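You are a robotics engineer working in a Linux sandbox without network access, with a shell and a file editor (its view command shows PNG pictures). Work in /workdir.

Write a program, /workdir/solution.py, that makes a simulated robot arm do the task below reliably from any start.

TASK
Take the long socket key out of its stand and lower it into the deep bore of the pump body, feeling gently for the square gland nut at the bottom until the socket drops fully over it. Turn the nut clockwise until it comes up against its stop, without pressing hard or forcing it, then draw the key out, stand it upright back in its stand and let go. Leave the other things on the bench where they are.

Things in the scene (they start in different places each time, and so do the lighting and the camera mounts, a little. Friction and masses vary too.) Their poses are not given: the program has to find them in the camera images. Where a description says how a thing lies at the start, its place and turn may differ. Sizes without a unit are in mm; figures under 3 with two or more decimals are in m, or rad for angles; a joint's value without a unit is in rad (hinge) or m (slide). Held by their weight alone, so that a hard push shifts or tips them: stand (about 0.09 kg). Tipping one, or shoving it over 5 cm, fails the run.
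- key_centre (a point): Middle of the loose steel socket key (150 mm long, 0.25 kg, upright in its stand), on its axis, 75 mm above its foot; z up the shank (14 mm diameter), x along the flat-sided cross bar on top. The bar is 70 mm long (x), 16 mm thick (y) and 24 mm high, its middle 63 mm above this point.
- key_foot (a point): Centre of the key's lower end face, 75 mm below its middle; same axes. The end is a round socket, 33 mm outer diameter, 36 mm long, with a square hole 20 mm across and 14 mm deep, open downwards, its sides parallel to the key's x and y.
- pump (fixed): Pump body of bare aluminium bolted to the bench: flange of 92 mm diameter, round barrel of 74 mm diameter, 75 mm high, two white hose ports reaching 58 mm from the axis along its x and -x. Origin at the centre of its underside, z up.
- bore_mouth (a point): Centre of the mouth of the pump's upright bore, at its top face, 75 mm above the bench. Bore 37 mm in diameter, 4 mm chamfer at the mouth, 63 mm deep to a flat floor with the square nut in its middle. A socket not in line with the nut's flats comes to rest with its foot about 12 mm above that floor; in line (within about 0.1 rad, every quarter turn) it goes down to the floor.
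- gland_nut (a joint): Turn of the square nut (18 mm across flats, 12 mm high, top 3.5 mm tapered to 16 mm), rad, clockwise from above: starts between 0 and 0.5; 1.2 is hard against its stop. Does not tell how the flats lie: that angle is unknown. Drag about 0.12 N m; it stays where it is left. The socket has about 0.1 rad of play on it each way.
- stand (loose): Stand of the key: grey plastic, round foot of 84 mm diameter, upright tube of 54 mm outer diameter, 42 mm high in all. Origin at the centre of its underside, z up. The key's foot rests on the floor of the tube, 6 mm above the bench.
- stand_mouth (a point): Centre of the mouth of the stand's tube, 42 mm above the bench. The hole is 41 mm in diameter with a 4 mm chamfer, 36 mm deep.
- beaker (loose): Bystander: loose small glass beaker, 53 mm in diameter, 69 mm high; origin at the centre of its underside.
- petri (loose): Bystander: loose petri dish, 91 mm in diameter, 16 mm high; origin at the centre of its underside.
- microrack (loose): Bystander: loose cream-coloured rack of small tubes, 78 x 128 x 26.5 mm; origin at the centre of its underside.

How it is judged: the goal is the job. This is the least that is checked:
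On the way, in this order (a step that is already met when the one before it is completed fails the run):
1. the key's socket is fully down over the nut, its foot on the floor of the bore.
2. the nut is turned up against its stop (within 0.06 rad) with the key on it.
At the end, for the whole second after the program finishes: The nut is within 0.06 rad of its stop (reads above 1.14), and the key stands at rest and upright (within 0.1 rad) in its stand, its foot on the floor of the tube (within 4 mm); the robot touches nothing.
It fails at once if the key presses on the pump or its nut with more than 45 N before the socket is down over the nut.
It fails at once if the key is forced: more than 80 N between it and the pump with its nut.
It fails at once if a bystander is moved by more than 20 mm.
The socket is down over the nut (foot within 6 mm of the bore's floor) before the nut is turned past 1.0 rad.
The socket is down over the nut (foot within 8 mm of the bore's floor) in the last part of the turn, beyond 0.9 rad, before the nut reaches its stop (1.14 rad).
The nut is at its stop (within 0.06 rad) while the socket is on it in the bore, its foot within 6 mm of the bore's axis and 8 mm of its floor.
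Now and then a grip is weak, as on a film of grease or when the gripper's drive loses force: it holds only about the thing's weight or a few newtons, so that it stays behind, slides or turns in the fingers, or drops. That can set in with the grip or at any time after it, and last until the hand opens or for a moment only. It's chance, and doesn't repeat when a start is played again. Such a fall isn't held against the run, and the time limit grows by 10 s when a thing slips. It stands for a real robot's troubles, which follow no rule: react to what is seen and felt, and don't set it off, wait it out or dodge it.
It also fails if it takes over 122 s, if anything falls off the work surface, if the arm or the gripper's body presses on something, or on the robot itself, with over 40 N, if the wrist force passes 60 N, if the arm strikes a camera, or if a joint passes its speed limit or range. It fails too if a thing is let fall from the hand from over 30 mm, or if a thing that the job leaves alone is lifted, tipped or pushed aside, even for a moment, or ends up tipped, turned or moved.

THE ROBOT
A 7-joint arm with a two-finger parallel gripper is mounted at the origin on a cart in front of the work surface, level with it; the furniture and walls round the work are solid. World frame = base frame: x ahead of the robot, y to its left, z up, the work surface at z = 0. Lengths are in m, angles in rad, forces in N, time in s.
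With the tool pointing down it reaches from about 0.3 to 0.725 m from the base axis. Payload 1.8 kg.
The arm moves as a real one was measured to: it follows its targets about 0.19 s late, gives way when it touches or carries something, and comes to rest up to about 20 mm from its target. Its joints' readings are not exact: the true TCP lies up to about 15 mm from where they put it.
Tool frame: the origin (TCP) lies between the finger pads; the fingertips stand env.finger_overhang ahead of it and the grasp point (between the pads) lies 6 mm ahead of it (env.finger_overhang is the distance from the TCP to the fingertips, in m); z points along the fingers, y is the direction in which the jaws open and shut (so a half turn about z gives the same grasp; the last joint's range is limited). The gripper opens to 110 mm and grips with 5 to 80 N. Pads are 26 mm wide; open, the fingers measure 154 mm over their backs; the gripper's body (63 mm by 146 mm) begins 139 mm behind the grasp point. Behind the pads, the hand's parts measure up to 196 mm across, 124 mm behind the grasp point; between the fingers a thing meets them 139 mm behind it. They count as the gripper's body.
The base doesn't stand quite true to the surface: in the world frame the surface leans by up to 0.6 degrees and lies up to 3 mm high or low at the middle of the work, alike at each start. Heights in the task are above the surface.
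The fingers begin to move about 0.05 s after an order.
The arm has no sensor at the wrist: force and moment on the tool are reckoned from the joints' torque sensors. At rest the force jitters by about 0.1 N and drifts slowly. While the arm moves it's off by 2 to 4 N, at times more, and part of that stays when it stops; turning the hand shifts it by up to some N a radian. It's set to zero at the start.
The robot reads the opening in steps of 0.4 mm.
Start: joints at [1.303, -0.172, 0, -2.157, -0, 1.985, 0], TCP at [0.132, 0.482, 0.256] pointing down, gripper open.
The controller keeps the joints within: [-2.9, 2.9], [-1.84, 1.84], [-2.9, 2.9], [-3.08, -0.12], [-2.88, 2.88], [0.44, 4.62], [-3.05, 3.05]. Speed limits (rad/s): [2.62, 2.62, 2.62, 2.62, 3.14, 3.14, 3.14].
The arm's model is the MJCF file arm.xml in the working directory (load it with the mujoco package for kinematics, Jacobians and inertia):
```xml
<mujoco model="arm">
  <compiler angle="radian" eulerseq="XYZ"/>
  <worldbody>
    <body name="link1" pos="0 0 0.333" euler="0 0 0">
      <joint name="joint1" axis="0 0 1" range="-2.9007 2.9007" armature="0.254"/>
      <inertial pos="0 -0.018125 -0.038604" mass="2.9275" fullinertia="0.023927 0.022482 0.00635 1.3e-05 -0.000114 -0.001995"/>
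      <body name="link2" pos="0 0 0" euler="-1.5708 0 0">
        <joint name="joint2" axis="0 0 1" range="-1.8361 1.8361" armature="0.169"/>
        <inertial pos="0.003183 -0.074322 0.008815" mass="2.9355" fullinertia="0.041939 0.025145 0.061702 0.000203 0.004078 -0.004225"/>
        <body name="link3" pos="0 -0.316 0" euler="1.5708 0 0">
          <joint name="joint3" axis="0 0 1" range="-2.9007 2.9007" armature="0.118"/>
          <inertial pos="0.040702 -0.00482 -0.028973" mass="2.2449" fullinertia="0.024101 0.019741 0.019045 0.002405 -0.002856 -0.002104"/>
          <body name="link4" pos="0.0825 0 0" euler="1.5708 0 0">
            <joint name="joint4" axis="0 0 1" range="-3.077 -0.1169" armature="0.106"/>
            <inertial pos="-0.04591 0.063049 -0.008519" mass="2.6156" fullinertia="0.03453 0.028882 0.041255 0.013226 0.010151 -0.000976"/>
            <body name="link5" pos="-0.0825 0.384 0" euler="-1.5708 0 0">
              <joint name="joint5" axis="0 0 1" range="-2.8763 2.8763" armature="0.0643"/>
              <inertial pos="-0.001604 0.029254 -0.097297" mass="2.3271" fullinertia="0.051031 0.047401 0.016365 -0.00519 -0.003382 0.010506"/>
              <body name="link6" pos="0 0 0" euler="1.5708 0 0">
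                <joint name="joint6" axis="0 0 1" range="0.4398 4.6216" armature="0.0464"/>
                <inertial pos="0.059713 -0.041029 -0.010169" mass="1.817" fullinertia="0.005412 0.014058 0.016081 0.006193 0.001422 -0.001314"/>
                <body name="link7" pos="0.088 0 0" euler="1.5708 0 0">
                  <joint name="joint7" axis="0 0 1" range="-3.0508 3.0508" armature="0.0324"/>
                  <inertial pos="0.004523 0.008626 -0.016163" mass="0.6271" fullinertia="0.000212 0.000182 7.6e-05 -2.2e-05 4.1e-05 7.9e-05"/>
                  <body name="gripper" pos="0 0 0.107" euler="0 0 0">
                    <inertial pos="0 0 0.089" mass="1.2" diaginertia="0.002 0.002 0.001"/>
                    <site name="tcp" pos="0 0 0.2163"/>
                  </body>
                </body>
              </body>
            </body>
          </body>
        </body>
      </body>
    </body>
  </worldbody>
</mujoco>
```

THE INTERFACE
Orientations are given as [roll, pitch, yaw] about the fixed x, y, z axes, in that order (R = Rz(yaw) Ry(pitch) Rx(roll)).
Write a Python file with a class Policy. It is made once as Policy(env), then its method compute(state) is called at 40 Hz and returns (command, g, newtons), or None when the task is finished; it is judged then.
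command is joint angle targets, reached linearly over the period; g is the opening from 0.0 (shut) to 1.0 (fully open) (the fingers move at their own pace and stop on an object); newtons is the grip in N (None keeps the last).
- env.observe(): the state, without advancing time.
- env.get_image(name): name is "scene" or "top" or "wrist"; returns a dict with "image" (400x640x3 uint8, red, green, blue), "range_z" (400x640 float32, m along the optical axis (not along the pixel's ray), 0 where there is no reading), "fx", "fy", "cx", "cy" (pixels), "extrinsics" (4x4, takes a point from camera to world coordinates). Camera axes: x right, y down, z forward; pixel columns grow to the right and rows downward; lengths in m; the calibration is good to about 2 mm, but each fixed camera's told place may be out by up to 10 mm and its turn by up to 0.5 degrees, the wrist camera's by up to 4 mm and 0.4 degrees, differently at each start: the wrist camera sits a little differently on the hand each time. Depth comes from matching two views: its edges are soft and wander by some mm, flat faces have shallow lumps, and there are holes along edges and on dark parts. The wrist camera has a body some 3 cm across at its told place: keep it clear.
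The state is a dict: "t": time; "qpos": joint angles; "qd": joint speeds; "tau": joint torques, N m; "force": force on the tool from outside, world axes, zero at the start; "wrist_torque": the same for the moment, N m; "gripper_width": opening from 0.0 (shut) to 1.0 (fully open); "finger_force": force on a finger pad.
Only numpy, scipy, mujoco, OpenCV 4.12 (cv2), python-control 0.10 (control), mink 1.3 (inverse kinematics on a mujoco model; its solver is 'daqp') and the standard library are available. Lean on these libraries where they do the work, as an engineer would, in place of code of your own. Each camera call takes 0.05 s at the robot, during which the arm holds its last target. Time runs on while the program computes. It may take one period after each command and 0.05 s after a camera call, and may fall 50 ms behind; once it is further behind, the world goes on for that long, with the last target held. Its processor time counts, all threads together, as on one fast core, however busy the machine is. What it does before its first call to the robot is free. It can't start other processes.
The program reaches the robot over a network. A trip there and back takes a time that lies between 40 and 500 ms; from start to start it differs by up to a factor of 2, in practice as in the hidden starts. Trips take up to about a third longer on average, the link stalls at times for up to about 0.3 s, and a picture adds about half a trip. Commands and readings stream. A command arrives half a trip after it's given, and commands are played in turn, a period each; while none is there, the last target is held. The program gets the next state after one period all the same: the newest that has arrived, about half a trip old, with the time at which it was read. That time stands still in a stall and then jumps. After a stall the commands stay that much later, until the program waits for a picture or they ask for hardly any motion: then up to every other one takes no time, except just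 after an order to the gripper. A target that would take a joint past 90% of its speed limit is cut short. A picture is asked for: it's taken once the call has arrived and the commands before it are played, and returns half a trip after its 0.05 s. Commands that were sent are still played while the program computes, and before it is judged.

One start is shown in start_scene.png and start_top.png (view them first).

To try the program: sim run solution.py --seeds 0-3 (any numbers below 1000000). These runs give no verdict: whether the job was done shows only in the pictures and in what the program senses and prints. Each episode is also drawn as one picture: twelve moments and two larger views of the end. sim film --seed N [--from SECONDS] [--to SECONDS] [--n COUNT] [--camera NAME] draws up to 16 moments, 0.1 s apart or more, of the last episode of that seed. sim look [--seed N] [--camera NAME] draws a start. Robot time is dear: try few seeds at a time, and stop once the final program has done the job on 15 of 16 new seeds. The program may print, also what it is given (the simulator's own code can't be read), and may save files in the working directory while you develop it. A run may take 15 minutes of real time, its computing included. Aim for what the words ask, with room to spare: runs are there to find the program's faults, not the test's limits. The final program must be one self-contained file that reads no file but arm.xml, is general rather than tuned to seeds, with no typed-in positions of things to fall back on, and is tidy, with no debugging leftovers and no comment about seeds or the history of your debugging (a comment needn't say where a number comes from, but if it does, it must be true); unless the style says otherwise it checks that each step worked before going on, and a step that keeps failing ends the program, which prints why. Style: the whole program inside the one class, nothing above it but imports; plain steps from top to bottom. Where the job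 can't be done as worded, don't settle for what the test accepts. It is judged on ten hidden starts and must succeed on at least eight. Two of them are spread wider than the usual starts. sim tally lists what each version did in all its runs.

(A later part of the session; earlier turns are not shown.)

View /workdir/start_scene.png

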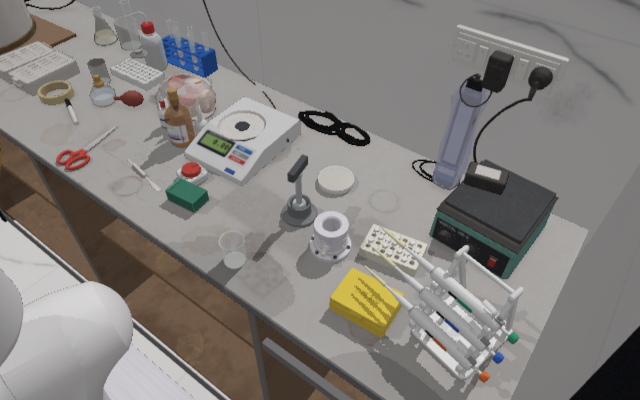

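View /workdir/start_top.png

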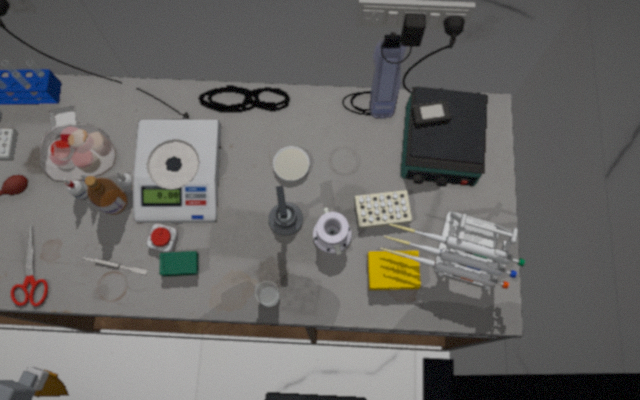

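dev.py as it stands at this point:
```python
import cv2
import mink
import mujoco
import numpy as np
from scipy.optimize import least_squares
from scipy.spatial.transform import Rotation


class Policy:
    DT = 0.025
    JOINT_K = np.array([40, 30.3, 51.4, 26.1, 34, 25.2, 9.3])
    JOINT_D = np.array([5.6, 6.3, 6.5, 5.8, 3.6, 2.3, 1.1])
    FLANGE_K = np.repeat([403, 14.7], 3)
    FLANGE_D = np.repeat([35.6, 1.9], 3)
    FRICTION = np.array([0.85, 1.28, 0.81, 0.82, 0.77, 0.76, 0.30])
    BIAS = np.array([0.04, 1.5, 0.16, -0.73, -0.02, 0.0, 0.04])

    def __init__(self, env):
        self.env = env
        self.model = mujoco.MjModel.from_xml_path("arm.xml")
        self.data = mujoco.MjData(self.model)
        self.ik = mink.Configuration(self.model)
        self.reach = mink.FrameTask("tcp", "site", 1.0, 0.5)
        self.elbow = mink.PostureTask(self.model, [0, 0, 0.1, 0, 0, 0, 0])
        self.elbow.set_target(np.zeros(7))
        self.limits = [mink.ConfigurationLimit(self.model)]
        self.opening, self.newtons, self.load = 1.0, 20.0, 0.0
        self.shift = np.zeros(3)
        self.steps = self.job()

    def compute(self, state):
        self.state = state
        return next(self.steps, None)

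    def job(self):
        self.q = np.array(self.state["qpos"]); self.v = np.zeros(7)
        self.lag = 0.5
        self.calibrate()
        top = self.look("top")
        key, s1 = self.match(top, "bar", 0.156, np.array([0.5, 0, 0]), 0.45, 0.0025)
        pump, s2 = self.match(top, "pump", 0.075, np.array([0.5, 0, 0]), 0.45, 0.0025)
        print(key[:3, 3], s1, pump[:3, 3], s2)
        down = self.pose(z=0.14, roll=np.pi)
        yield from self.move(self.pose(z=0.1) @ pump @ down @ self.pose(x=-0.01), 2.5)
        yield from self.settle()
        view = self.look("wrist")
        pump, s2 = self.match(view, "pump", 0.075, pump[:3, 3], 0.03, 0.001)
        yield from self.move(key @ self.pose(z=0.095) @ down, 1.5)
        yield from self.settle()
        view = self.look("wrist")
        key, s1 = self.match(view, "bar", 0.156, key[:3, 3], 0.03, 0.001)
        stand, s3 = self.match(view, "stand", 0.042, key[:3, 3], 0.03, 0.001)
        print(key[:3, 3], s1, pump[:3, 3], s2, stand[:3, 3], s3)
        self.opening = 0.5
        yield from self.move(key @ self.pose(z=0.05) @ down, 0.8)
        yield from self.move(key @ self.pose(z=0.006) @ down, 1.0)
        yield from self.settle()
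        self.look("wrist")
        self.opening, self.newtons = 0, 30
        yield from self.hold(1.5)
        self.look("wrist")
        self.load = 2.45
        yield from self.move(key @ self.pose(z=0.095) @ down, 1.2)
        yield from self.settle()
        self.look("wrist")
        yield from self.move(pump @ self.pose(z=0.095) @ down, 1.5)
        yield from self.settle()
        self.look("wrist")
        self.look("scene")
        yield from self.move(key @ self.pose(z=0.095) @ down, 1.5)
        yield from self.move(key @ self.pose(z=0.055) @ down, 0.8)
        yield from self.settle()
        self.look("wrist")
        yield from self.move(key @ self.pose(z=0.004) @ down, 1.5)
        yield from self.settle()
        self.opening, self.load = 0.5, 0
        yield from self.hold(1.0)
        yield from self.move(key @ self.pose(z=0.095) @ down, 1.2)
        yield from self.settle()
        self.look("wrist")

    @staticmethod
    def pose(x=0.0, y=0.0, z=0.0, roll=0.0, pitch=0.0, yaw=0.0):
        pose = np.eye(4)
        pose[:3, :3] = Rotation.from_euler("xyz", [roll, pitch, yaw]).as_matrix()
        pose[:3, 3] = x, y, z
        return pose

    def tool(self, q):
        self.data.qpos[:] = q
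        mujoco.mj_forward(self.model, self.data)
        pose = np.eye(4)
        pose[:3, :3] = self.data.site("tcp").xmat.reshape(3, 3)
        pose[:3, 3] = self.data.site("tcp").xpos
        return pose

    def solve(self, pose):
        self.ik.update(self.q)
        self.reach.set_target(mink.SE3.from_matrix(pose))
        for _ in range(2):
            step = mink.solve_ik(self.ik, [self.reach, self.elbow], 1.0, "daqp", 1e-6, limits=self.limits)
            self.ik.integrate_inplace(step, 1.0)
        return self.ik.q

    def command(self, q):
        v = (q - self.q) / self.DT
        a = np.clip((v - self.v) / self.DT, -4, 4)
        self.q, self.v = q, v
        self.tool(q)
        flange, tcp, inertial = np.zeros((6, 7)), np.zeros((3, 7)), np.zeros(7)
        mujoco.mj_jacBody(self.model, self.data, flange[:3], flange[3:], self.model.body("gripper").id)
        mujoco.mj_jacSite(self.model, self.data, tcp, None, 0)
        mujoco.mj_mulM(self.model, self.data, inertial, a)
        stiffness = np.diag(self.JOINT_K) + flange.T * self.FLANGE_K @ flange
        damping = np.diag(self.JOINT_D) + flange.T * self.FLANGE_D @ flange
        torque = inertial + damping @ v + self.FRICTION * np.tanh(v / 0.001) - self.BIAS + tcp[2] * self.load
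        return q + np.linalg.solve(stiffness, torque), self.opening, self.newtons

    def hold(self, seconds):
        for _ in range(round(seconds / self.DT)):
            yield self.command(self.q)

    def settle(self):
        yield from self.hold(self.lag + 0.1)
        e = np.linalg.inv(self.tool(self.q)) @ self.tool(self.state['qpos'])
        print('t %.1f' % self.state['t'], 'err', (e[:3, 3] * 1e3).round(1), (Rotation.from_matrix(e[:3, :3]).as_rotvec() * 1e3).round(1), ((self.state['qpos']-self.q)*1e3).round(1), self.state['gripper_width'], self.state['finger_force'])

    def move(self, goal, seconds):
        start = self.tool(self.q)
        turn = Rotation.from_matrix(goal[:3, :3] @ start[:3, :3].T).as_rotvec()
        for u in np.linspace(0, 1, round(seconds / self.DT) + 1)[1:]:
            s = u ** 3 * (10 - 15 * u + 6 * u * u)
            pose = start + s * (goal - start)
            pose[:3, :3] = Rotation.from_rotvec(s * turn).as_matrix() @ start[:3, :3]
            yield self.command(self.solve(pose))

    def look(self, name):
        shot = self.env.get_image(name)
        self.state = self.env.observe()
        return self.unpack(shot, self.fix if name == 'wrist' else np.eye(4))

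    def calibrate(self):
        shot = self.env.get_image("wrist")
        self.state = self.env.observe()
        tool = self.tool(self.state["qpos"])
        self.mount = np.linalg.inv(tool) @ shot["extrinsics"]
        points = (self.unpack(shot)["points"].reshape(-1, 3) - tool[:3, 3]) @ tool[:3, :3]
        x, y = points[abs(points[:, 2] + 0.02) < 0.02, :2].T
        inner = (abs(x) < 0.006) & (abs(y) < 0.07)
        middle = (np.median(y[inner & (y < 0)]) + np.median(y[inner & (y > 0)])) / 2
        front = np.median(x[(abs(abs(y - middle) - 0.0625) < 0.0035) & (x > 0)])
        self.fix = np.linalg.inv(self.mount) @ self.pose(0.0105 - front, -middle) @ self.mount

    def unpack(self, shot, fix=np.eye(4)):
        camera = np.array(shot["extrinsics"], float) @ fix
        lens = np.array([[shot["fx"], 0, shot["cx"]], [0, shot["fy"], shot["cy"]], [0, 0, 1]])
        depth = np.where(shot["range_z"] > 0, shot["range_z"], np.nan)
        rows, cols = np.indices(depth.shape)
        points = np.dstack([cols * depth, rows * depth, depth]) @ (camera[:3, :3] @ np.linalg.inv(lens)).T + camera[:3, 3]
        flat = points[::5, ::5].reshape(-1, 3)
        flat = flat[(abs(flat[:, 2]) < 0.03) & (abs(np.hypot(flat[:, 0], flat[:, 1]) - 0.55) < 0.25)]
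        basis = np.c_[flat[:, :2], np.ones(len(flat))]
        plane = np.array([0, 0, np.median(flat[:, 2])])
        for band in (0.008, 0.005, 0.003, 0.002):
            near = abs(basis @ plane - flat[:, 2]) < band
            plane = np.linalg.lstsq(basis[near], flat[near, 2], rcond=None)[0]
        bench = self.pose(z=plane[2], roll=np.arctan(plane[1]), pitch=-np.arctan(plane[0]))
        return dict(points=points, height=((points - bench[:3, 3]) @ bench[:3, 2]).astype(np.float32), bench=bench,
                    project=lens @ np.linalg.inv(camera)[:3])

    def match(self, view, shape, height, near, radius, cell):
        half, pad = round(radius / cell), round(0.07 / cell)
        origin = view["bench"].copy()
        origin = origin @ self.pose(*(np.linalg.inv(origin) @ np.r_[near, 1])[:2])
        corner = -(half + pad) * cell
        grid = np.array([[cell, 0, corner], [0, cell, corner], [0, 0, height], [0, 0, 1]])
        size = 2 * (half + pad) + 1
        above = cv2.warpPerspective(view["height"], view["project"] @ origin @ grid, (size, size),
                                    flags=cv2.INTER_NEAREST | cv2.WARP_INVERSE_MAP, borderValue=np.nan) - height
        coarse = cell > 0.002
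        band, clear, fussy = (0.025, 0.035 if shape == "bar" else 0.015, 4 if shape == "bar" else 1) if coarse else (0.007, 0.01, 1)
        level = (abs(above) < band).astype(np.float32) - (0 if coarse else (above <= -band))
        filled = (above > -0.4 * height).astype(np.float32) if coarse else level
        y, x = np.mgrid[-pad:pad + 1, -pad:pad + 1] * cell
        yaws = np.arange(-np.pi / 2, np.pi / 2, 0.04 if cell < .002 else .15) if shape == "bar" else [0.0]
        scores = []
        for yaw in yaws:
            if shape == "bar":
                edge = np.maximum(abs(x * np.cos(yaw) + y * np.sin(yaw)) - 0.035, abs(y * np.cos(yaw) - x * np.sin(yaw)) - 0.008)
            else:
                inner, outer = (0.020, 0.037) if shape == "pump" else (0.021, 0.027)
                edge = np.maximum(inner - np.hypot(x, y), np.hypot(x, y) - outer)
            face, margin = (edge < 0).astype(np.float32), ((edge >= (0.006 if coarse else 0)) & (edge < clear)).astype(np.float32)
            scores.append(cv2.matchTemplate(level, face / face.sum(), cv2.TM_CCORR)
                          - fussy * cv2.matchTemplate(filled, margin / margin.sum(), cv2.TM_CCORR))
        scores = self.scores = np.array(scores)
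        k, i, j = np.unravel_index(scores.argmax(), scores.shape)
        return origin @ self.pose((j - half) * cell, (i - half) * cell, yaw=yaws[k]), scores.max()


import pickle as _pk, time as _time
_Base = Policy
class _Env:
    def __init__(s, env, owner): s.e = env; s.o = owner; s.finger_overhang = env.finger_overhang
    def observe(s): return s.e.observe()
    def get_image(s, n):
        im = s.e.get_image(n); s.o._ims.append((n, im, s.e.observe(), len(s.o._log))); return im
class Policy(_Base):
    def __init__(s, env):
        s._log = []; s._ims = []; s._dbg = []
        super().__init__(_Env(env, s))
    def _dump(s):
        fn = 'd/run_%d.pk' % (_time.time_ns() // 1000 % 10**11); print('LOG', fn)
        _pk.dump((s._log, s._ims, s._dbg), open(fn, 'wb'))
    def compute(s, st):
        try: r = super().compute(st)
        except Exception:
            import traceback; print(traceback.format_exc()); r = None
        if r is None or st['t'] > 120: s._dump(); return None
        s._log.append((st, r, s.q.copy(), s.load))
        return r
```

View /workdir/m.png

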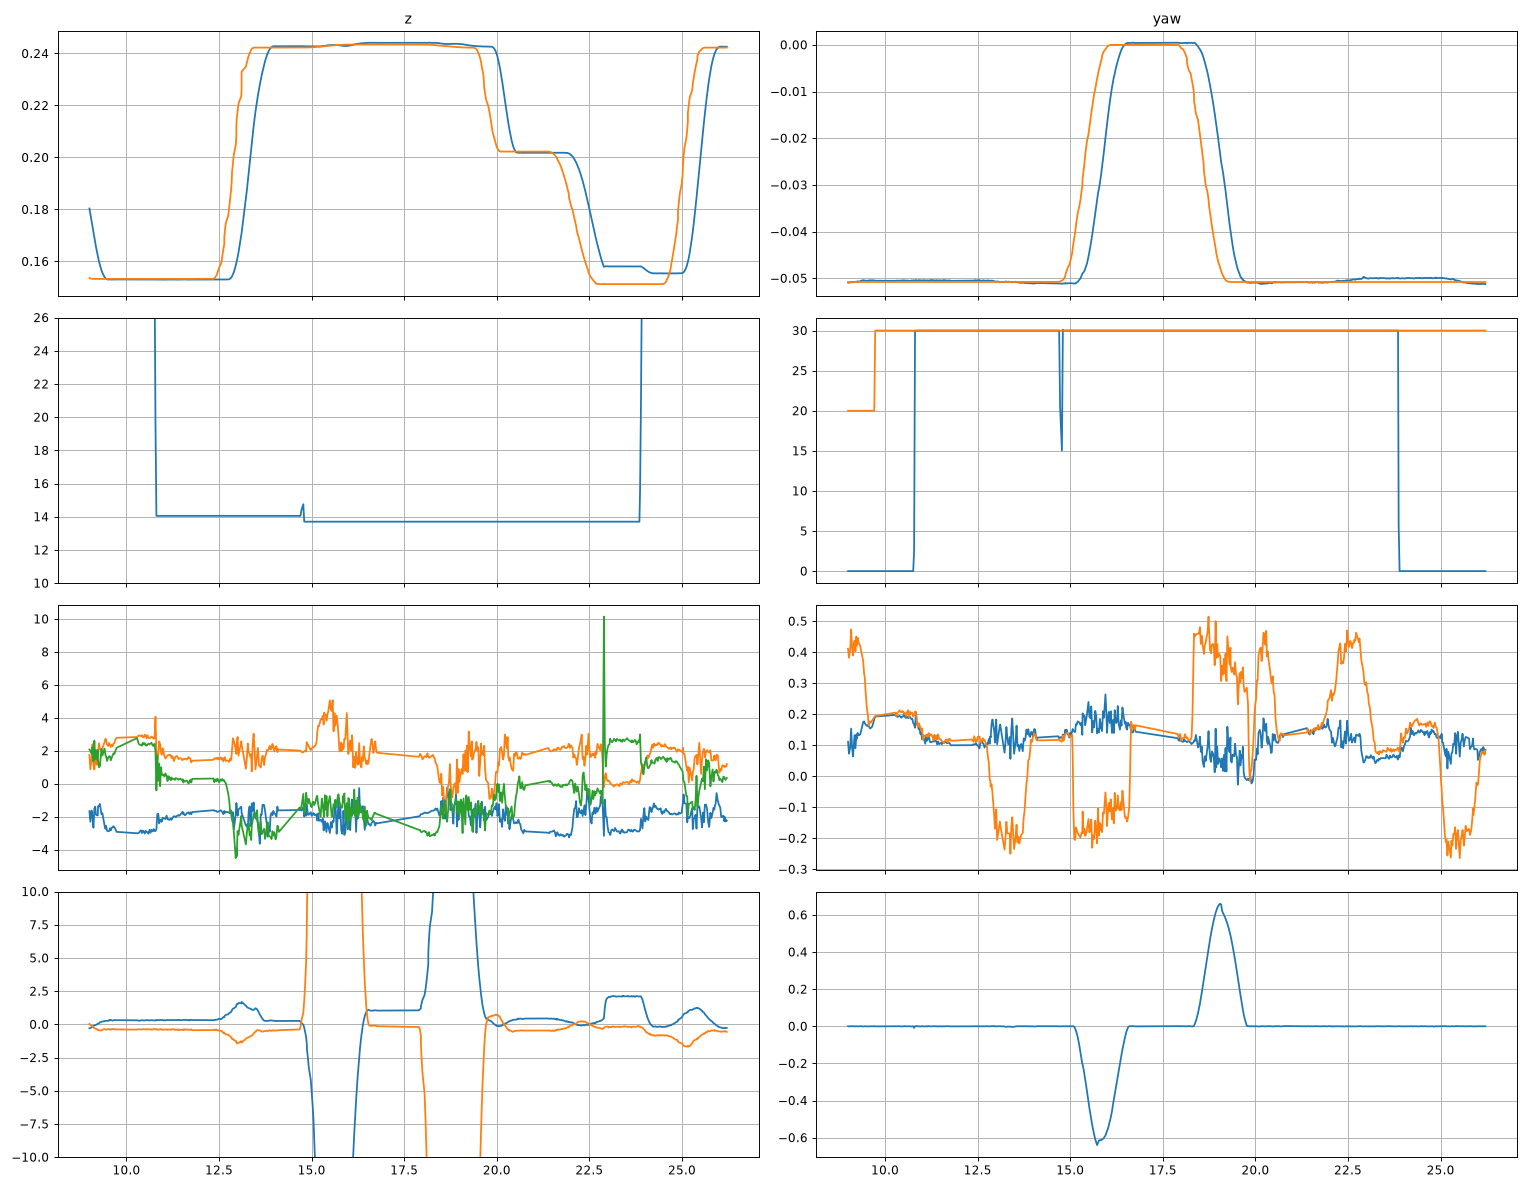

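```bash
cd /workdir; cat > solution.py <<'E'
import cv2
import mink
import mujoco
import numpy as np
from scipy.spatial.transform import Rotation


class Policy:
    """Takes the socket key, turns the pump's gland nut to its stop and stands the key back.

    Poses are 4x4 matrices in the frame of the arm's joint readings. The key's pose has its origin at the
    foot, z up the shank and x along the bar; the pump's and the stand's lie on the bench, z upright.
    The steps are generators that yield one command per control period.
    """

    class Failed(Exception):
        """A step's check did not pass."""

    DT = 0.025

    # The arm as identified from free motions: a spring and damper at each joint and at the flange,
    # dry friction in the joints and a standing torque error.
    JOINT_K = np.array([40, 30.3, 51.4, 26.1, 34, 25.2, 9.3])
    JOINT_D = np.array([5.6, 6.3, 6.5, 5.8, 3.6, 2.3, 1.1])
    FLANGE_K = np.repeat([403, 14.7], 3)
    FLANGE_D = np.repeat([35.6, 1.9], 3)
    FRICTION = np.array([0.85, 1.28, 0.81, 0.82, 0.77, 0.76, 0.30])
    BIAS = np.array([0.04, 1.45, 0.16, -0.68, -0.02, 0.0, 0.04])

    KEY_LENGTH, KEY_WEIGHT = 0.150, 2.45
    BORE_MOUTH, NUT_TOP, BORE_FLOOR = 0.075, 0.024, 0.012
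    STAND_MOUTH, STAND_FLOOR = 0.042, 0.006
    HOVER = 0.095  # height of the key's foot, clear of pump and stand
    GRASP = 0.138  # height of the TCP above the key's foot
    AJAR = 0.45  # opening that passes over the bar
    FIRM, CLUTCH = 40.0, 12.0  # grips; the light one lets the bar prise the jaws apart before the nut is forced

    def __init__(self, env):
        self.env = env
        self.model = mujoco.MjModel.from_xml_path("arm.xml")
        self.data = mujoco.MjData(self.model)
        self.ik = mink.Configuration(self.model)
        self.reach = mink.FrameTask("tcp", "site", 1.0, 0.5)
        self.elbow = mink.PostureTask(self.model, [0, 0, 0.1, 0, 0, 0, 0])
        self.elbow.set_target(np.zeros(7))
        self.limits = [mink.ConfigurationLimit(self.model)]
        self.opening, self.newtons, self.press = 1.0, self.FIRM, 0.0
        self.square = np.linalg.inv(self.pose(z=self.GRASP, roll=np.pi))  # the key in a perfect grasp
        self.grasp, self.holding = self.square, False  # the key's pose in the tool frame
        self.steps = self.job()

    def compute(self, state):
        self.state = state
        return next(self.steps, None)

    # ------------------------------------------------------------------ the job

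    def job(self):
        self.q, self.v = np.array(self.state["qpos"]), np.zeros(7)
        try:
            yield from self.persist(self.calibrate_wrist_camera)
            yield from self.persist(self.find_key_and_pump)
            yield from self.persist(self.inspect_pump)
            yield from self.persist(self.tighten_nut)
            yield from self.persist(self.put_key_back)
            print("Done: the nut is at its stop and the key is back in its stand.")
        except self.Failed as reason:
            print(f"Gave up: {reason}")

    def persist(self, step, tries=5):
        for _ in range(tries):
            try:
                yield from step()
                return
            except self.Failed as failure:
                reason = f"{step.__name__}: {failure}"
                print(f"{self.state['t']:.1f} s, {reason}")
                yield from self.relax()
        raise self.Failed(reason)

    def require(self, condition, complaint):
        if not condition:
            raise self.Failed(complaint)

    def tighten_nut(self):
        yield from self.take_key()
        if not self.key_is_in(self.pump, self.BORE_MOUTH):
            yield from self.lift_key()
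            self.pump = yield from self.enter(self.pump, "pump", self.BORE_MOUTH)
        yield from self.feel_for_nut()
        yield from self.turn_to_stop()

    def put_key_back(self):
        yield from self.take_key()
        if not self.key_is_in(self.stand, self.STAND_MOUTH):
            yield from self.lift_key()
            self.stand = yield from self.enter(self.stand, "stand", self.STAND_MOUTH)
        yield from self.stand_key()

    # ------------------------------------------------------------------ the steps

    def calibrate_wrist_camera(self):
        """Corrects the camera's told place by where it sees the open fingers, and times the link."""
        yield from self.hold(0.05)
        asked = self.state["t"]
        shot = self.env.get_image("wrist")
        self.state = self.env.observe()
        self.lag = np.clip(self.state["t"] - asked, 0.3, 0.8)
        tool = self.tool(self.state["qpos"])
        self.told_mount = np.linalg.inv(tool) @ shot["extrinsics"]
        points = self.cloud(shot, self.told_mount).reshape(-1, 3)
        x, y = points[abs(points[:, 2] + 0.02) < 0.02, :2].T
        inner = (abs(x) < 0.006) & (abs(y) < 0.07)
        left, right = y[inner & (y < 0)], y[inner & (y > 0)]
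        self.require(min(len(left), len(right)) > 50, "the wrist camera does not see the fingers")
        middle = (np.median(left) + np.median(right)) / 2
        front = np.median(x[(abs(abs(y - middle) - 0.0625) < 0.0035) & (x > 0)])
        self.mount = self.pose(x=0.0105 - front, y=-middle) @ self.told_mount

    def find_key_and_pump(self):
        yield from self.hold(0.05)
        view = self.look("top")
        self.stand, key_score = self.spot(view, "bar", self.STAND_FLOOR + self.KEY_LENGTH)
        self.pump, pump_score = self.spot(view, "pump", self.BORE_MOUTH)
        self.require(key_score > 0.3, "no key in sight")
        self.require(pump_score > 0.5, "no pump in sight")
        self.key = self.stand @ self.pose(z=self.STAND_FLOOR)
        # The foot travels above whatever stands between the two.
        ground = view["points"][..., :2] - self.stand[:2, 3]
        way = self.pump[:2, 3] - self.stand[:2, 3]
        aside = np.linalg.norm(ground - np.clip(ground @ way / (way @ way), 0, 1)[..., None] * way, axis=-1)
        between = view["height"][(aside < 0.03) & (np.linalg.norm(ground, axis=-1) > 0.055)]
        self.travel = np.clip(np.sort(between)[-5] + 0.015, self.HOVER, 0.22)

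    def inspect_pump(self):
        self.opening = self.AJAR
        self.pump = self.facing(self.pump)
        yield from self.move(self.pump @ self.pose(z=self.travel + 0.02), 0.22)
        yield from self.hold(0.2)
        self.pump = self.locate(self.look("wrist"), "pump", self.BORE_MOUTH, self.pump)

    def take_key(self):
        """Grips the bar of the standing key, unless the hand has a sound grip on it already."""
        if self.holding:
            slid = self.check_grasp()
            standing = self.key_is_in(self.pump, self.BORE_MOUTH) or self.key_is_in(self.stand, self.STAND_MOUTH)
            if not standing or (self.grip_is_sound and slid < 0.002):
                return
        yield from self.let_go()
        yield from self.find_key()
        yield from self.move(self.key @ self.pose(z=0.045))
        yield from self.move(self.key, 0.06)
        self.opening, self.newtons = 0.0, self.FIRM
        yield from self.wait(lambda: self.state["finger_force"] > 0.5 * self.FIRM, self.lag + 1.0)
        yield from self.hold(0.1)
        self.holding = self.grip_is_sound = True
        self.check_grasp()
        self.grip_is_sound = self.state["finger_force"] > 0.5 * self.FIRM
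        self.require(self.grip_is_sound, "the jaws do not grip")
        self.q = np.array(self.state["qpos"])

    def find_key(self):
        for place in (self.key, self.stand, self.pump):
            above = self.upright(place, 0.11)
            yield from self.move(above, 0.15)
            yield from self.hold(0.2)
            view = self.look("wrist")
            near = np.linalg.norm(view["points"][..., :2] - above[:2, 3], axis=-1) < 0.05
            tops = view["height"][near & (abs(view["height"] - 0.165) < 0.03)]
            if len(tops) > 500:
                top = np.median(tops)
                self.key = self.facing(self.locate(view, "bar", top, above), 0.3) @ self.pose(z=top - self.KEY_LENGTH)
                if np.linalg.norm(self.key[:2, 3] - self.stand[:2, 3]) < 0.05:
                    self.stand = self.locate(view, "stand", self.STAND_MOUTH, self.facing(self.stand))
                return
        raise self.Failed("the key is not standing in the stand or the pump")

    def lift_key(self):
        """Lifts the key a little, makes sure that it came along, and draws it right out."""
        self.newtons = self.FIRM
        start = self.planned()
        yield from self.move(start @ self.pose(z=0.018), 0.04)
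        yield from self.hold(0.2)
        if self.check_grasp() > 0.002 or self.state["finger_force"] < 0.5 * self.FIRM:
            self.grip_is_sound = False
            yield from self.move(start, 0.04)
            raise self.Failed("the key stays behind")
        yield from self.move(self.upright(self.planned(), self.travel), 0.1)

    def enter(self, hole, shape, mouth):
        """Carries the key to a hole, lines the two up in one picture and lowers the socket into the mouth."""
        yield from self.move(hole @ self.pose(z=self.travel), 0.15)
        yield from self.move(hole @ self.pose(z=mouth + 0.018))
        yield from self.hold(0.15)
        view = self.look("wrist")
        self.check_grasp(view)
        hole = self.locate(view, shape, mouth, hole)
        self.note('enter', hole)
        self.q = np.array(self.state["qpos"])
        yield from self.move(hole @ self.pose(z=mouth + 0.008), 0.04)
        yield from self.move(hole @ self.pose(z=mouth - 0.016), 0.03)
        yield from self.hold(0.2)
        self.check_grasp()
        self.note('entered', hole)
        if not self.key_is_in(hole, mouth):
            yield from self.move(hole @ self.pose(z=mouth + 0.018), 0.04)
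            raise self.Failed(f"the socket is caught on the rim of the {shape}")
        return hole

    def feel_for_nut(self):
        """Rests the socket on the nut and turns it until it drops to the floor of the bore."""
        if self.depth() > 0.003:
            yield from self.move(self.pump @ self.pose(z=self.NUT_TOP + 0.006), 0.04)
            self.newtons = self.CLUTCH
            yield from self.move(self.pump @ self.pose(z=self.NUT_TOP), 0.015)
            self.press = 6.0
            yield from self.settle()
            self.note('touch', self.pump)
            # Only a short way clockwise, in case the socket sits on the nut's taper and drags it along.
            for angle in (-0.3, np.pi / 2 + 0.5):
                if self.depth() > 0.006:
                    yield from self.turn(angle, 0.3, lambda: self.depth() < 0.007)
                    yield from self.hold(self.lag)
            self.note('searched', self.pump)
            self.require(self.depth() < 0.008, "the socket does not drop over the nut")
        self.newtons, self.press = self.CLUTCH, 4.0
        yield from self.move(self.planned() @ self.pose(z=self.BORE_FLOOR - self.height(self.planned())), 0.02)
        yield from self.settle()
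        self.check_grasp()
        self.note('seated', self.pump)
        self.require(self.depth() < 0.003, "the socket is not down on the floor of the bore")

    def turn_to_stop(self):
        shut = self.state["gripper_width"]
        free = [self.actual()]

        def prised():
            if self.state["gripper_width"] < shut + 0.006:
                free[0] = self.actual()
            return self.state["gripper_width"] > shut + 0.012

        stopped = yield from self.turn(-1.8, 0.2, prised)
        yield from self.settle()
        self.check_grasp()
        self.note('stopped', self.pump)
        self.require(stopped, "no stop")
        back = np.linalg.inv(self.planned()) @ free[0]
        yield from self.turn(np.arctan2(back[1, 0], back[0, 0]) + 0.1, 0.4)
        yield from self.relax()
        self.note('back', self.pump)

    def stand_key(self):
        """Sets the key on the floor of the stand, lets go and looks that it stands."""
        yield from self.move(self.upright(self.planned(), self.STAND_FLOOR - 0.003), 0.025)
        yield from self.settle()
        self.note('down', self.stand)
        self.key = self.actual()
        yield from self.let_go()
        yield from self.find_key()
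        offset = (np.linalg.inv(self.stand) @ self.key)[:3, 3] - [0, 0, self.STAND_FLOOR]
        print('final', offset.round(4))
        self.require(np.hypot(*offset[:2]) < 0.009 and abs(offset[2]) < 0.004, "the key does not stand true in the stand")

    def note(self, what, hole):
        rel = np.linalg.inv(hole) @ self.actual()
        g = np.linalg.inv(self.square) @ self.grasp
        print('%5.1f %-9s' % (self.state['t'], what), (rel[:3, 3] * 1e3).round(1), Rotation.from_matrix(rel[:3, :3]).as_euler('xyz').round(3),
              'grasp', (g[:3, 3] * 1e3).round(1), round(g[0, 2], 3), 'w %.1f f %.1f' % (self.state['gripper_width'] * 110, self.state['finger_force']))

    # ------------------------------------------------------------------ the hand

    def let_go(self):
        """Opens the jaws and raises the hand clear of the bar."""
        if self.opening != self.AJAR:
            self.q = np.array(self.state["qpos"])
            self.opening, self.holding, self.grasp = self.AJAR, False, self.square
            yield from self.wait(lambda: self.state["gripper_width"] > self.AJAR - 0.1, self.lag + 1.5)
        if self.height(self.planned()) < 0.08:
            yield from self.move(self.upright(self.planned(), 0.11), 0.12)

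    def check_grasp(self, view=None):
        """Measures the key's pose in the hand from the top of its bar; returns how far the foot has shifted."""
        view = view or self.look("wrist")
        points = (view["points"].reshape(-1, 3) - view["tool"][:3, 3]) @ view["tool"][:3, :3]
        strip = points[(abs(points - [0, 0, -0.015]) < [0.065, 0.004, 0.055]).all(axis=1)][:, ::2]
        slopes = np.arange(-0.9, 0.9, 0.02)
        levels = strip @ np.array([-np.sin(slopes), np.cos(slopes)])
        votes = np.array([np.histogram(level, 100, (-0.1, 0.1))[0] for level in levels.T])
        slope, level = np.unravel_index(votes.argmax(), votes.shape)
        top = strip[abs(levels[:, slope] - (0.002 * level - 0.099)) < 0.003]
        if len(top) < 400:
            self.holding = False
            raise self.Failed("the key is not in the hand")
        along_x, along_z, x, z = cv2.fitLine(top.astype(np.float32), cv2.DIST_HUBER, 0.001, 1e-5, 1e-4).ravel()
        face = self.pose(x=x, z=z, pitch=-np.arctan(along_z / along_x))
        ends = np.percentile((top - [x, z]) @ face[::2, 0], [0.5, 99.5])
        grasp = face @ self.pose(x=ends[1] - 0.0345, z=self.KEY_LENGTH, roll=np.pi)
        slid = np.linalg.norm(self.pose(z=0.1)[:, 3] @ (grasp - self.grasp).T)
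        self.grasp = grasp
        self.key = self.actual()
        return slid

    def planned(self):
        """The key's pose that the targets ask for (with an empty hand, the pose of the key it would grasp)."""
        return self.tool(self.q) @ self.grasp

    def actual(self):
        """The key's pose by the joint readings."""
        return self.tool(self.state["qpos"]) @ self.grasp

    def height(self, pose):
        return (pose[:3, 3] - self.bench[:3, 3]) @ self.bench[:3, 2]

    def depth(self):
        """How far the key's foot is above the floor of the bore."""
        return (np.linalg.inv(self.pump) @ self.actual())[2, 3] - self.BORE_FLOOR

    def key_is_in(self, hole, mouth):
        x, y, z = (np.linalg.inv(hole) @ self.actual())[:3, 3]
        return np.hypot(x, y) < 0.02 and z < mouth - 0.008

    # ------------------------------------------------------------------ poses

    @staticmethod
    def pose(x=0.0, y=0.0, z=0.0, roll=0.0, pitch=0.0, yaw=0.0):
        pose = np.eye(4)
        pose[:3, :3] = Rotation.from_euler("xyz", [roll, pitch, yaw]).as_matrix()
        pose[:3, 3] = x, y, z
        return pose

    def upright(self, pose, height):
        """The pose stood square to the bench at a given height."""
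        local = np.linalg.inv(self.bench) @ pose
        return self.bench @ self.pose(*local[:2, 3], height, yaw=np.arctan2(local[1, 0], local[0, 0]))

    def facing(self, pose, ahead=None):
        """The pose turned to point away from the base, or by half turns to the nearest to `ahead` from that."""
        turn = np.arctan2(pose[1, 3], pose[0, 3]) - np.arctan2(pose[1, 0], pose[0, 0])
        return pose @ self.pose(yaw=turn if ahead is None else np.pi * round((turn + ahead) / np.pi))

    # ------------------------------------------------------------------ motion

    def tool(self, q):
        self.data.qpos[:] = q
        mujoco.mj_forward(self.model, self.data)
        pose = np.eye(4)
        pose[:3, :3] = self.data.site("tcp").xmat.reshape(3, 3)
        pose[:3, 3] = self.data.site("tcp").xpos
        return pose

    def solve(self, key_pose):
        self.ik.update(self.q)
        self.reach.set_target(mink.SE3.from_matrix(key_pose @ np.linalg.inv(self.grasp)))
        for _ in range(2):
            step = mink.solve_ik(self.ik, [self.reach, self.elbow], 1.0, "daqp", 1e-6, limits=self.limits)
            self.ik.integrate_inplace(step, 1.0)
        return self.ik.q

    def command(self, q):
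        """The target that makes the arm's spring supply the torque for following q and pressing down."""
        if self.holding and self.state["gripper_width"] < 0.06:
            self.holding = False
            raise self.Failed("the key has slipped out of the hand")
        v = (q - self.q) / self.DT
        a = np.clip((v - self.v) / self.DT, -4, 4)
        self.q, self.v = q, v
        self.tool(q)
        flange, inertial = np.zeros((6, 7)), np.zeros(7)
        mujoco.mj_jacBody(self.model, self.data, flange[:3], flange[3:], self.model.body("gripper").id)
        mujoco.mj_mulM(self.model, self.data, inertial, a)
        stiffness = np.diag(self.JOINT_K) + flange.T * self.FLANGE_K @ flange
        damping = np.diag(self.JOINT_D) + flange.T * self.FLANGE_D @ flange
        sinking = -0.005 * np.linalg.pinv(flange)[:, 2] * [0, 1, 0, 1, 0, 1, 0] * (self.press > 0)
        torque = inertial + damping @ v + self.FRICTION * np.tanh((v + sinking) / 0.001) - self.BIAS
        torque += flange[2] * (self.KEY_WEIGHT * self.holding - self.press)
        return q + np.linalg.solve(stiffness, torque), self.opening, self.newtons

    def hold(self, seconds):
        for _ in range(round(seconds / self.DT)):
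            yield self.command(self.q)

    def wait(self, until, seconds):
        for command in self.hold(seconds):
            yield command
            if until():
                return

    def settle(self):
        """Waits until the readings have caught up with the commands and the arm is still."""
        end = self.state["t"] + self.lag + 0.1
        yield from self.wait(lambda: self.state["t"] > end and abs(self.state["qd"]).max() < 0.01, self.lag + 1.0)

    def relax(self):
        """Stops, and takes the strain off whatever the hand touches."""
        self.press, self.v = 0.0, np.zeros(7)
        yield from self.settle()
        self.q = np.array(self.state["qpos"])

    def move(self, goal, speed=0.08):
        """Takes the key's pose smoothly and in a straight line to the goal, at about this mean speed."""
        start = self.planned()
        turn = Rotation.from_matrix(goal[:3, :3] @ start[:3, :3].T).as_rotvec()
        distance, angle = np.linalg.norm(goal[:3, 3] - start[:3, 3]), np.linalg.norm(turn)
        if distance < 0.0005 and angle < 0.002:
            return
        seconds = max(distance / speed, angle / 0.9, 2.5 * np.sqrt(distance), 0.4)
        for u in np.linspace(0, 1, round(seconds / self.DT) + 1)[1:]:
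            s = u ** 3 * (10 - 15 * u + 6 * u * u)
            pose = start + s * (goal - start)
            pose[:3, :3] = Rotation.from_rotvec(s * turn).as_matrix() @ start[:3, :3]
            yield self.command(self.solve(pose))

    def turn(self, angle, speed, until=lambda: False):
        """Turns the key anticlockwise about its axis at a steady speed; returns whether `until` cut it short."""
        start = self.planned()
        for yaw in np.linspace(0, angle, round(abs(angle) / speed / self.DT) + 2)[1:]:
            if until():
                return True
            yield self.command(self.solve(start @ self.pose(yaw=yaw)))
        return False

    # ------------------------------------------------------------------ vision

    @staticmethod
    def lens(shot):
        return np.array([[shot["fx"], 0, shot["cx"]], [0, shot["fy"], shot["cy"]], [0, 0, 1]])

    def cloud(self, shot, camera):
        depth = np.where(shot["range_z"] > 0, shot["range_z"], np.nan)
        rows, columns = np.indices(depth.shape)
        rays = camera[:3, :3] @ np.linalg.inv(self.lens(shot))
        return np.dstack([columns * depth, rows * depth, depth]) @ rays.T + camera[:3, 3]

    def look(self, name):
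        """Takes a picture, fits the bench's plane in it and gives each pixel's point and height."""
        shot = self.env.get_image(name)
        self.state = self.env.observe()
        tool = shot["extrinsics"] @ np.linalg.inv(self.told_mount)
        camera = tool @ self.mount if name == "wrist" else np.array(shot["extrinsics"])
        points = self.cloud(shot, camera)
        flat = points[::5, ::5].reshape(-1, 3)
        flat = flat[(abs(flat[:, 2]) < 0.03) & (abs(np.hypot(flat[:, 0], flat[:, 1]) - 0.55) < 0.25)]
        self.require(len(flat) > 200, "the bench is not in sight")
        basis = np.c_[flat[:, :2], np.ones(len(flat))]
        plane = np.array([0, 0, np.median(flat[:, 2])])
        for band in (0.008, 0.005, 0.003, 0.002):
            near = abs(basis @ plane - flat[:, 2]) < band
            plane = np.linalg.lstsq(basis[near], flat[near, 2], rcond=None)[0]
        self.bench = self.pose(z=plane[2], roll=np.arctan(plane[1]), pitch=-np.arctan(plane[0]))
        height = ((points - self.bench[:3, 3]) @ self.bench[:3, 2]).astype(np.float32)
        return dict(points=points, height=height, tool=tool, project=self.lens(shot) @ np.linalg.inv(camera)[:3])

    def spot(self, view, shape, height):
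        """Searches the arm's reach for a top face of this shape and height with nothing tall around it."""
        centre = self.upright(self.pose(x=0.4), 0)
        above = self.section(view, centre, height, 0.5, 0.0025)
        ring, fussiness = ((0.006, 0.035), 4) if shape == "bar" else ((0.006, 0.015), 1)
        return self.match(shape, centre, 0.0025, 0.15, abs(above) < 0.025, fussiness * (above > -0.4 * height), ring)

    def locate(self, view, shape, height, near):
        """Finds a top face closely, near a known pose. What is hidden counts neither for nor against."""
        centre = self.upright(near, 0)
        above = self.section(view, centre, height, 0.11, 0.001)
        level = 1.0 * (abs(above) < 0.007) - (above <= -0.007)
        pose, score = self.match(shape, centre, 0.001, 0.03, level, level, (0, 0.01))
        self.require(score > 0.45, f"the {shape} is not where it should be")
        return pose

    def section(self, view, centre, height, radius, cell):
        """A map of a level plane about `centre`: how far above it the camera's ray through each cell ends."""
        half = round(radius / cell)
        grid = np.array([[cell, 0, -half * cell], [0, cell, -half * cell], [0, 0, height], [0, 0, 1]])
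        return cv2.warpPerspective(view["height"], view["project"] @ centre @ grid, (2 * half + 1, 2 * half + 1),
                                   flags=cv2.INTER_NEAREST | cv2.WARP_INVERSE_MAP, borderValue=np.nan) - height

    def match(self, shape, centre, cell, yaw_step, wanted, unwanted, ring):
        """The pose with most of `wanted` inside the shape's outline and least of `unwanted` in a ring round it."""
        pad = round(0.07 / cell)
        y, x = np.mgrid[-pad:pad + 1, -pad:pad + 1] * cell
        yaws = np.arange(-np.pi / 2, np.pi / 2, yaw_step) if shape == "bar" else np.zeros(1)
        scores = []
        for yaw in yaws:
            if shape == "bar":
                along, across = x * np.cos(yaw) + y * np.sin(yaw), y * np.cos(yaw) - x * np.sin(yaw)
                edge = np.maximum(abs(along) - 0.035, abs(across) - 0.008)
            else:
                inner, outer = {"pump": (0.020, 0.037), "stand": (0.021, 0.027)}[shape]
                edge = np.maximum(inner - np.hypot(x, y), np.hypot(x, y) - outer)
            inside, outside = (
                cv2.matchTemplate(np.float32(image), np.float32(zone / zone.sum()), cv2.TM_CCORR)
                for image, zone in ((wanted, edge < 0), (unwanted, (edge >= ring[0]) & (edge < ring[1]))))
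            scores.append(inside - outside)
        scores = np.array(scores)
        turn, row, column = np.unravel_index(scores.argmax(), scores.shape)
        half = scores.shape[1] // 2
        return centre @ self.pose((column - half) * cell, (row - half) * cell, yaw=yaws[turn]), scores.max()
E
sed -i 's/s.q.copy(), s.load))/s.q.copy(), (s.holding, s.press)))/' wrap.txt
cat > go.sh <<'E'
cd /workdir; cat solution.py wrap.txt > dev.py; sim run dev.py --seeds $1 | grep -v -e drawn -e printed:
E
sh go.sh 12-13
```

```text
seed 12: ran (38.87 s, 0.4 s of it while the program computed)
  peaks (forces smoothed over 0.04 s; joint_speed as a share of its limit): {'wrist_N': 5.13, 'joint_speed': 0.65}
     12.6 enter     [-0.1 -0.6 91. ] [0.001 0.001 0.004] grasp [-2.3 -0.   0.5] 0.005 w 13.7 f 40.0
     14.5 entered   [-0.9 -0.1 56.9] [ 0.     0.002 -0.   ] grasp [-2.3 -0.   0.5] 0.004 w 13.7 f 40.0
     16.4 touch     [-4.6  0.3 11.2] [ 0.001  0.013 -0.   ] grasp [-2.3 -0.   0.5] 0.004 w 15.1 f 12.0
     16.4 searched  [-4.6  0.3 11.2] [ 0.001  0.013 -0.   ] grasp [-2.3 -0.   0.5] 0.004 w 15.1 f 12.0
     18.0 seated    [-1.4  0.3 10.2] [ 0.001  0.009 -0.   ] grasp [-2.8 -0.   0.6] 0.009 w 15.1 f 12.0
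     25.7 stopped   [ 0.1  3.3 10.3] [-1.000e-03  1.800e-02 -1.305e+00] grasp [-5.3 -0.   0.6] 0.022 w 18.3 f 14.6
     26.8 back      [-0.9  2.8 10.4] [-0.002  0.018 -1.059] grasp [-5.3 -0.   0.6] 0.022 w 15.1 f 11.7
     31.3 enter     [-0.4 -2.3 56.8] [0.    0.003 0.003] grasp [-4.4 -0.   0.6] 0.018 w 14.1 f 39.7
     33.2 entered   [-0.8  0.2 23.9] [ 0.     0.003 -0.   ] grasp [-4.6 -0.   0.6] 0.019 w 14.1 f 39.7
     34.6 down      [ 1.  -0.1  4.6] [ 0.001 -0.002 -0.001] grasp [-4.6 -0.   0.6] 0.019 w 13.7 f 39.8
    final [ 0.001  -0.0002 -0.0013]
    Done: the nut is at its stop and the key is back in its stand.
    LOG d/run_17779410024.pk
seed 13: ran (36.36 s, 0.4 s of it while the program computed)
  peaks (forces smoothed over 0.04 s; joint_speed as a share of its limit): {'wrist_N': 5.62, 'joint_speed': 0.61}
     11.9 enter     [-0.1  0.3 91.7] [0.001 0.002 0.009] grasp [-3.7 -0.   0.8] 0.004 w 13.7 f 40.0
     13.8 entered   [-0.1 -0.1 57.4] [ 0.001  0.001 -0.001] grasp [-3.1 -0.   0.8] 0.002 w 13.7 f 40.0
     15.7 touch     [-5.   0.5 12.2] [0.001 0.013 0.   ] grasp [-3.1 -0.   0.8] 0.002 w 15.1 f 12.0
     15.7 searched  [-5.   0.5 12.2] [0.001 0.013 0.   ] grasp [-3.1 -0.   0.8] 0.002 w 15.1 f 12.0
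     17.1 seated    [-1.9  0.6 11. ] [0.001 0.012 0.   ] grasp [-4.1 -0.   0.9] 0.01 w 15.1 f 12.0
     24.0 stopped   [-0.9  4.  10.9] [-0.005  0.021 -1.138] grasp [-7.3 -0.   1. ] 0.027 w 18.6 f 14.7
     25.2 back      [-2.1  3.6 11.3] [-0.004  0.024 -0.875] grasp [-7.3 -0.   1. ] 0.027 w 15.1 f 11.6
     29.3 enter     [-1.6 -1.3 57.3] [-0.002  0.007  0.001] grasp [-6.1 -0.   0.8] 0.02 w 14.1 f 39.5
     31.1 entered   [-0.6  0.  24.5] [0.    0.001 0.   ] grasp [-6.  -0.   0.9] 0.019 w 14.1 f 39.5
     32.5 down      [1.6 0.  5.1] [ 0.001 -0.002 -0.   ] grasp [-6.  -0.   0.9] 0.019 w 14.1 f 39.7
    final [ 0.0046 -0.002  -0.0008]
    Done: the nut is at its stop and the key is back in its stand.
    LOG d/run_17777834262.pk
2 run
```

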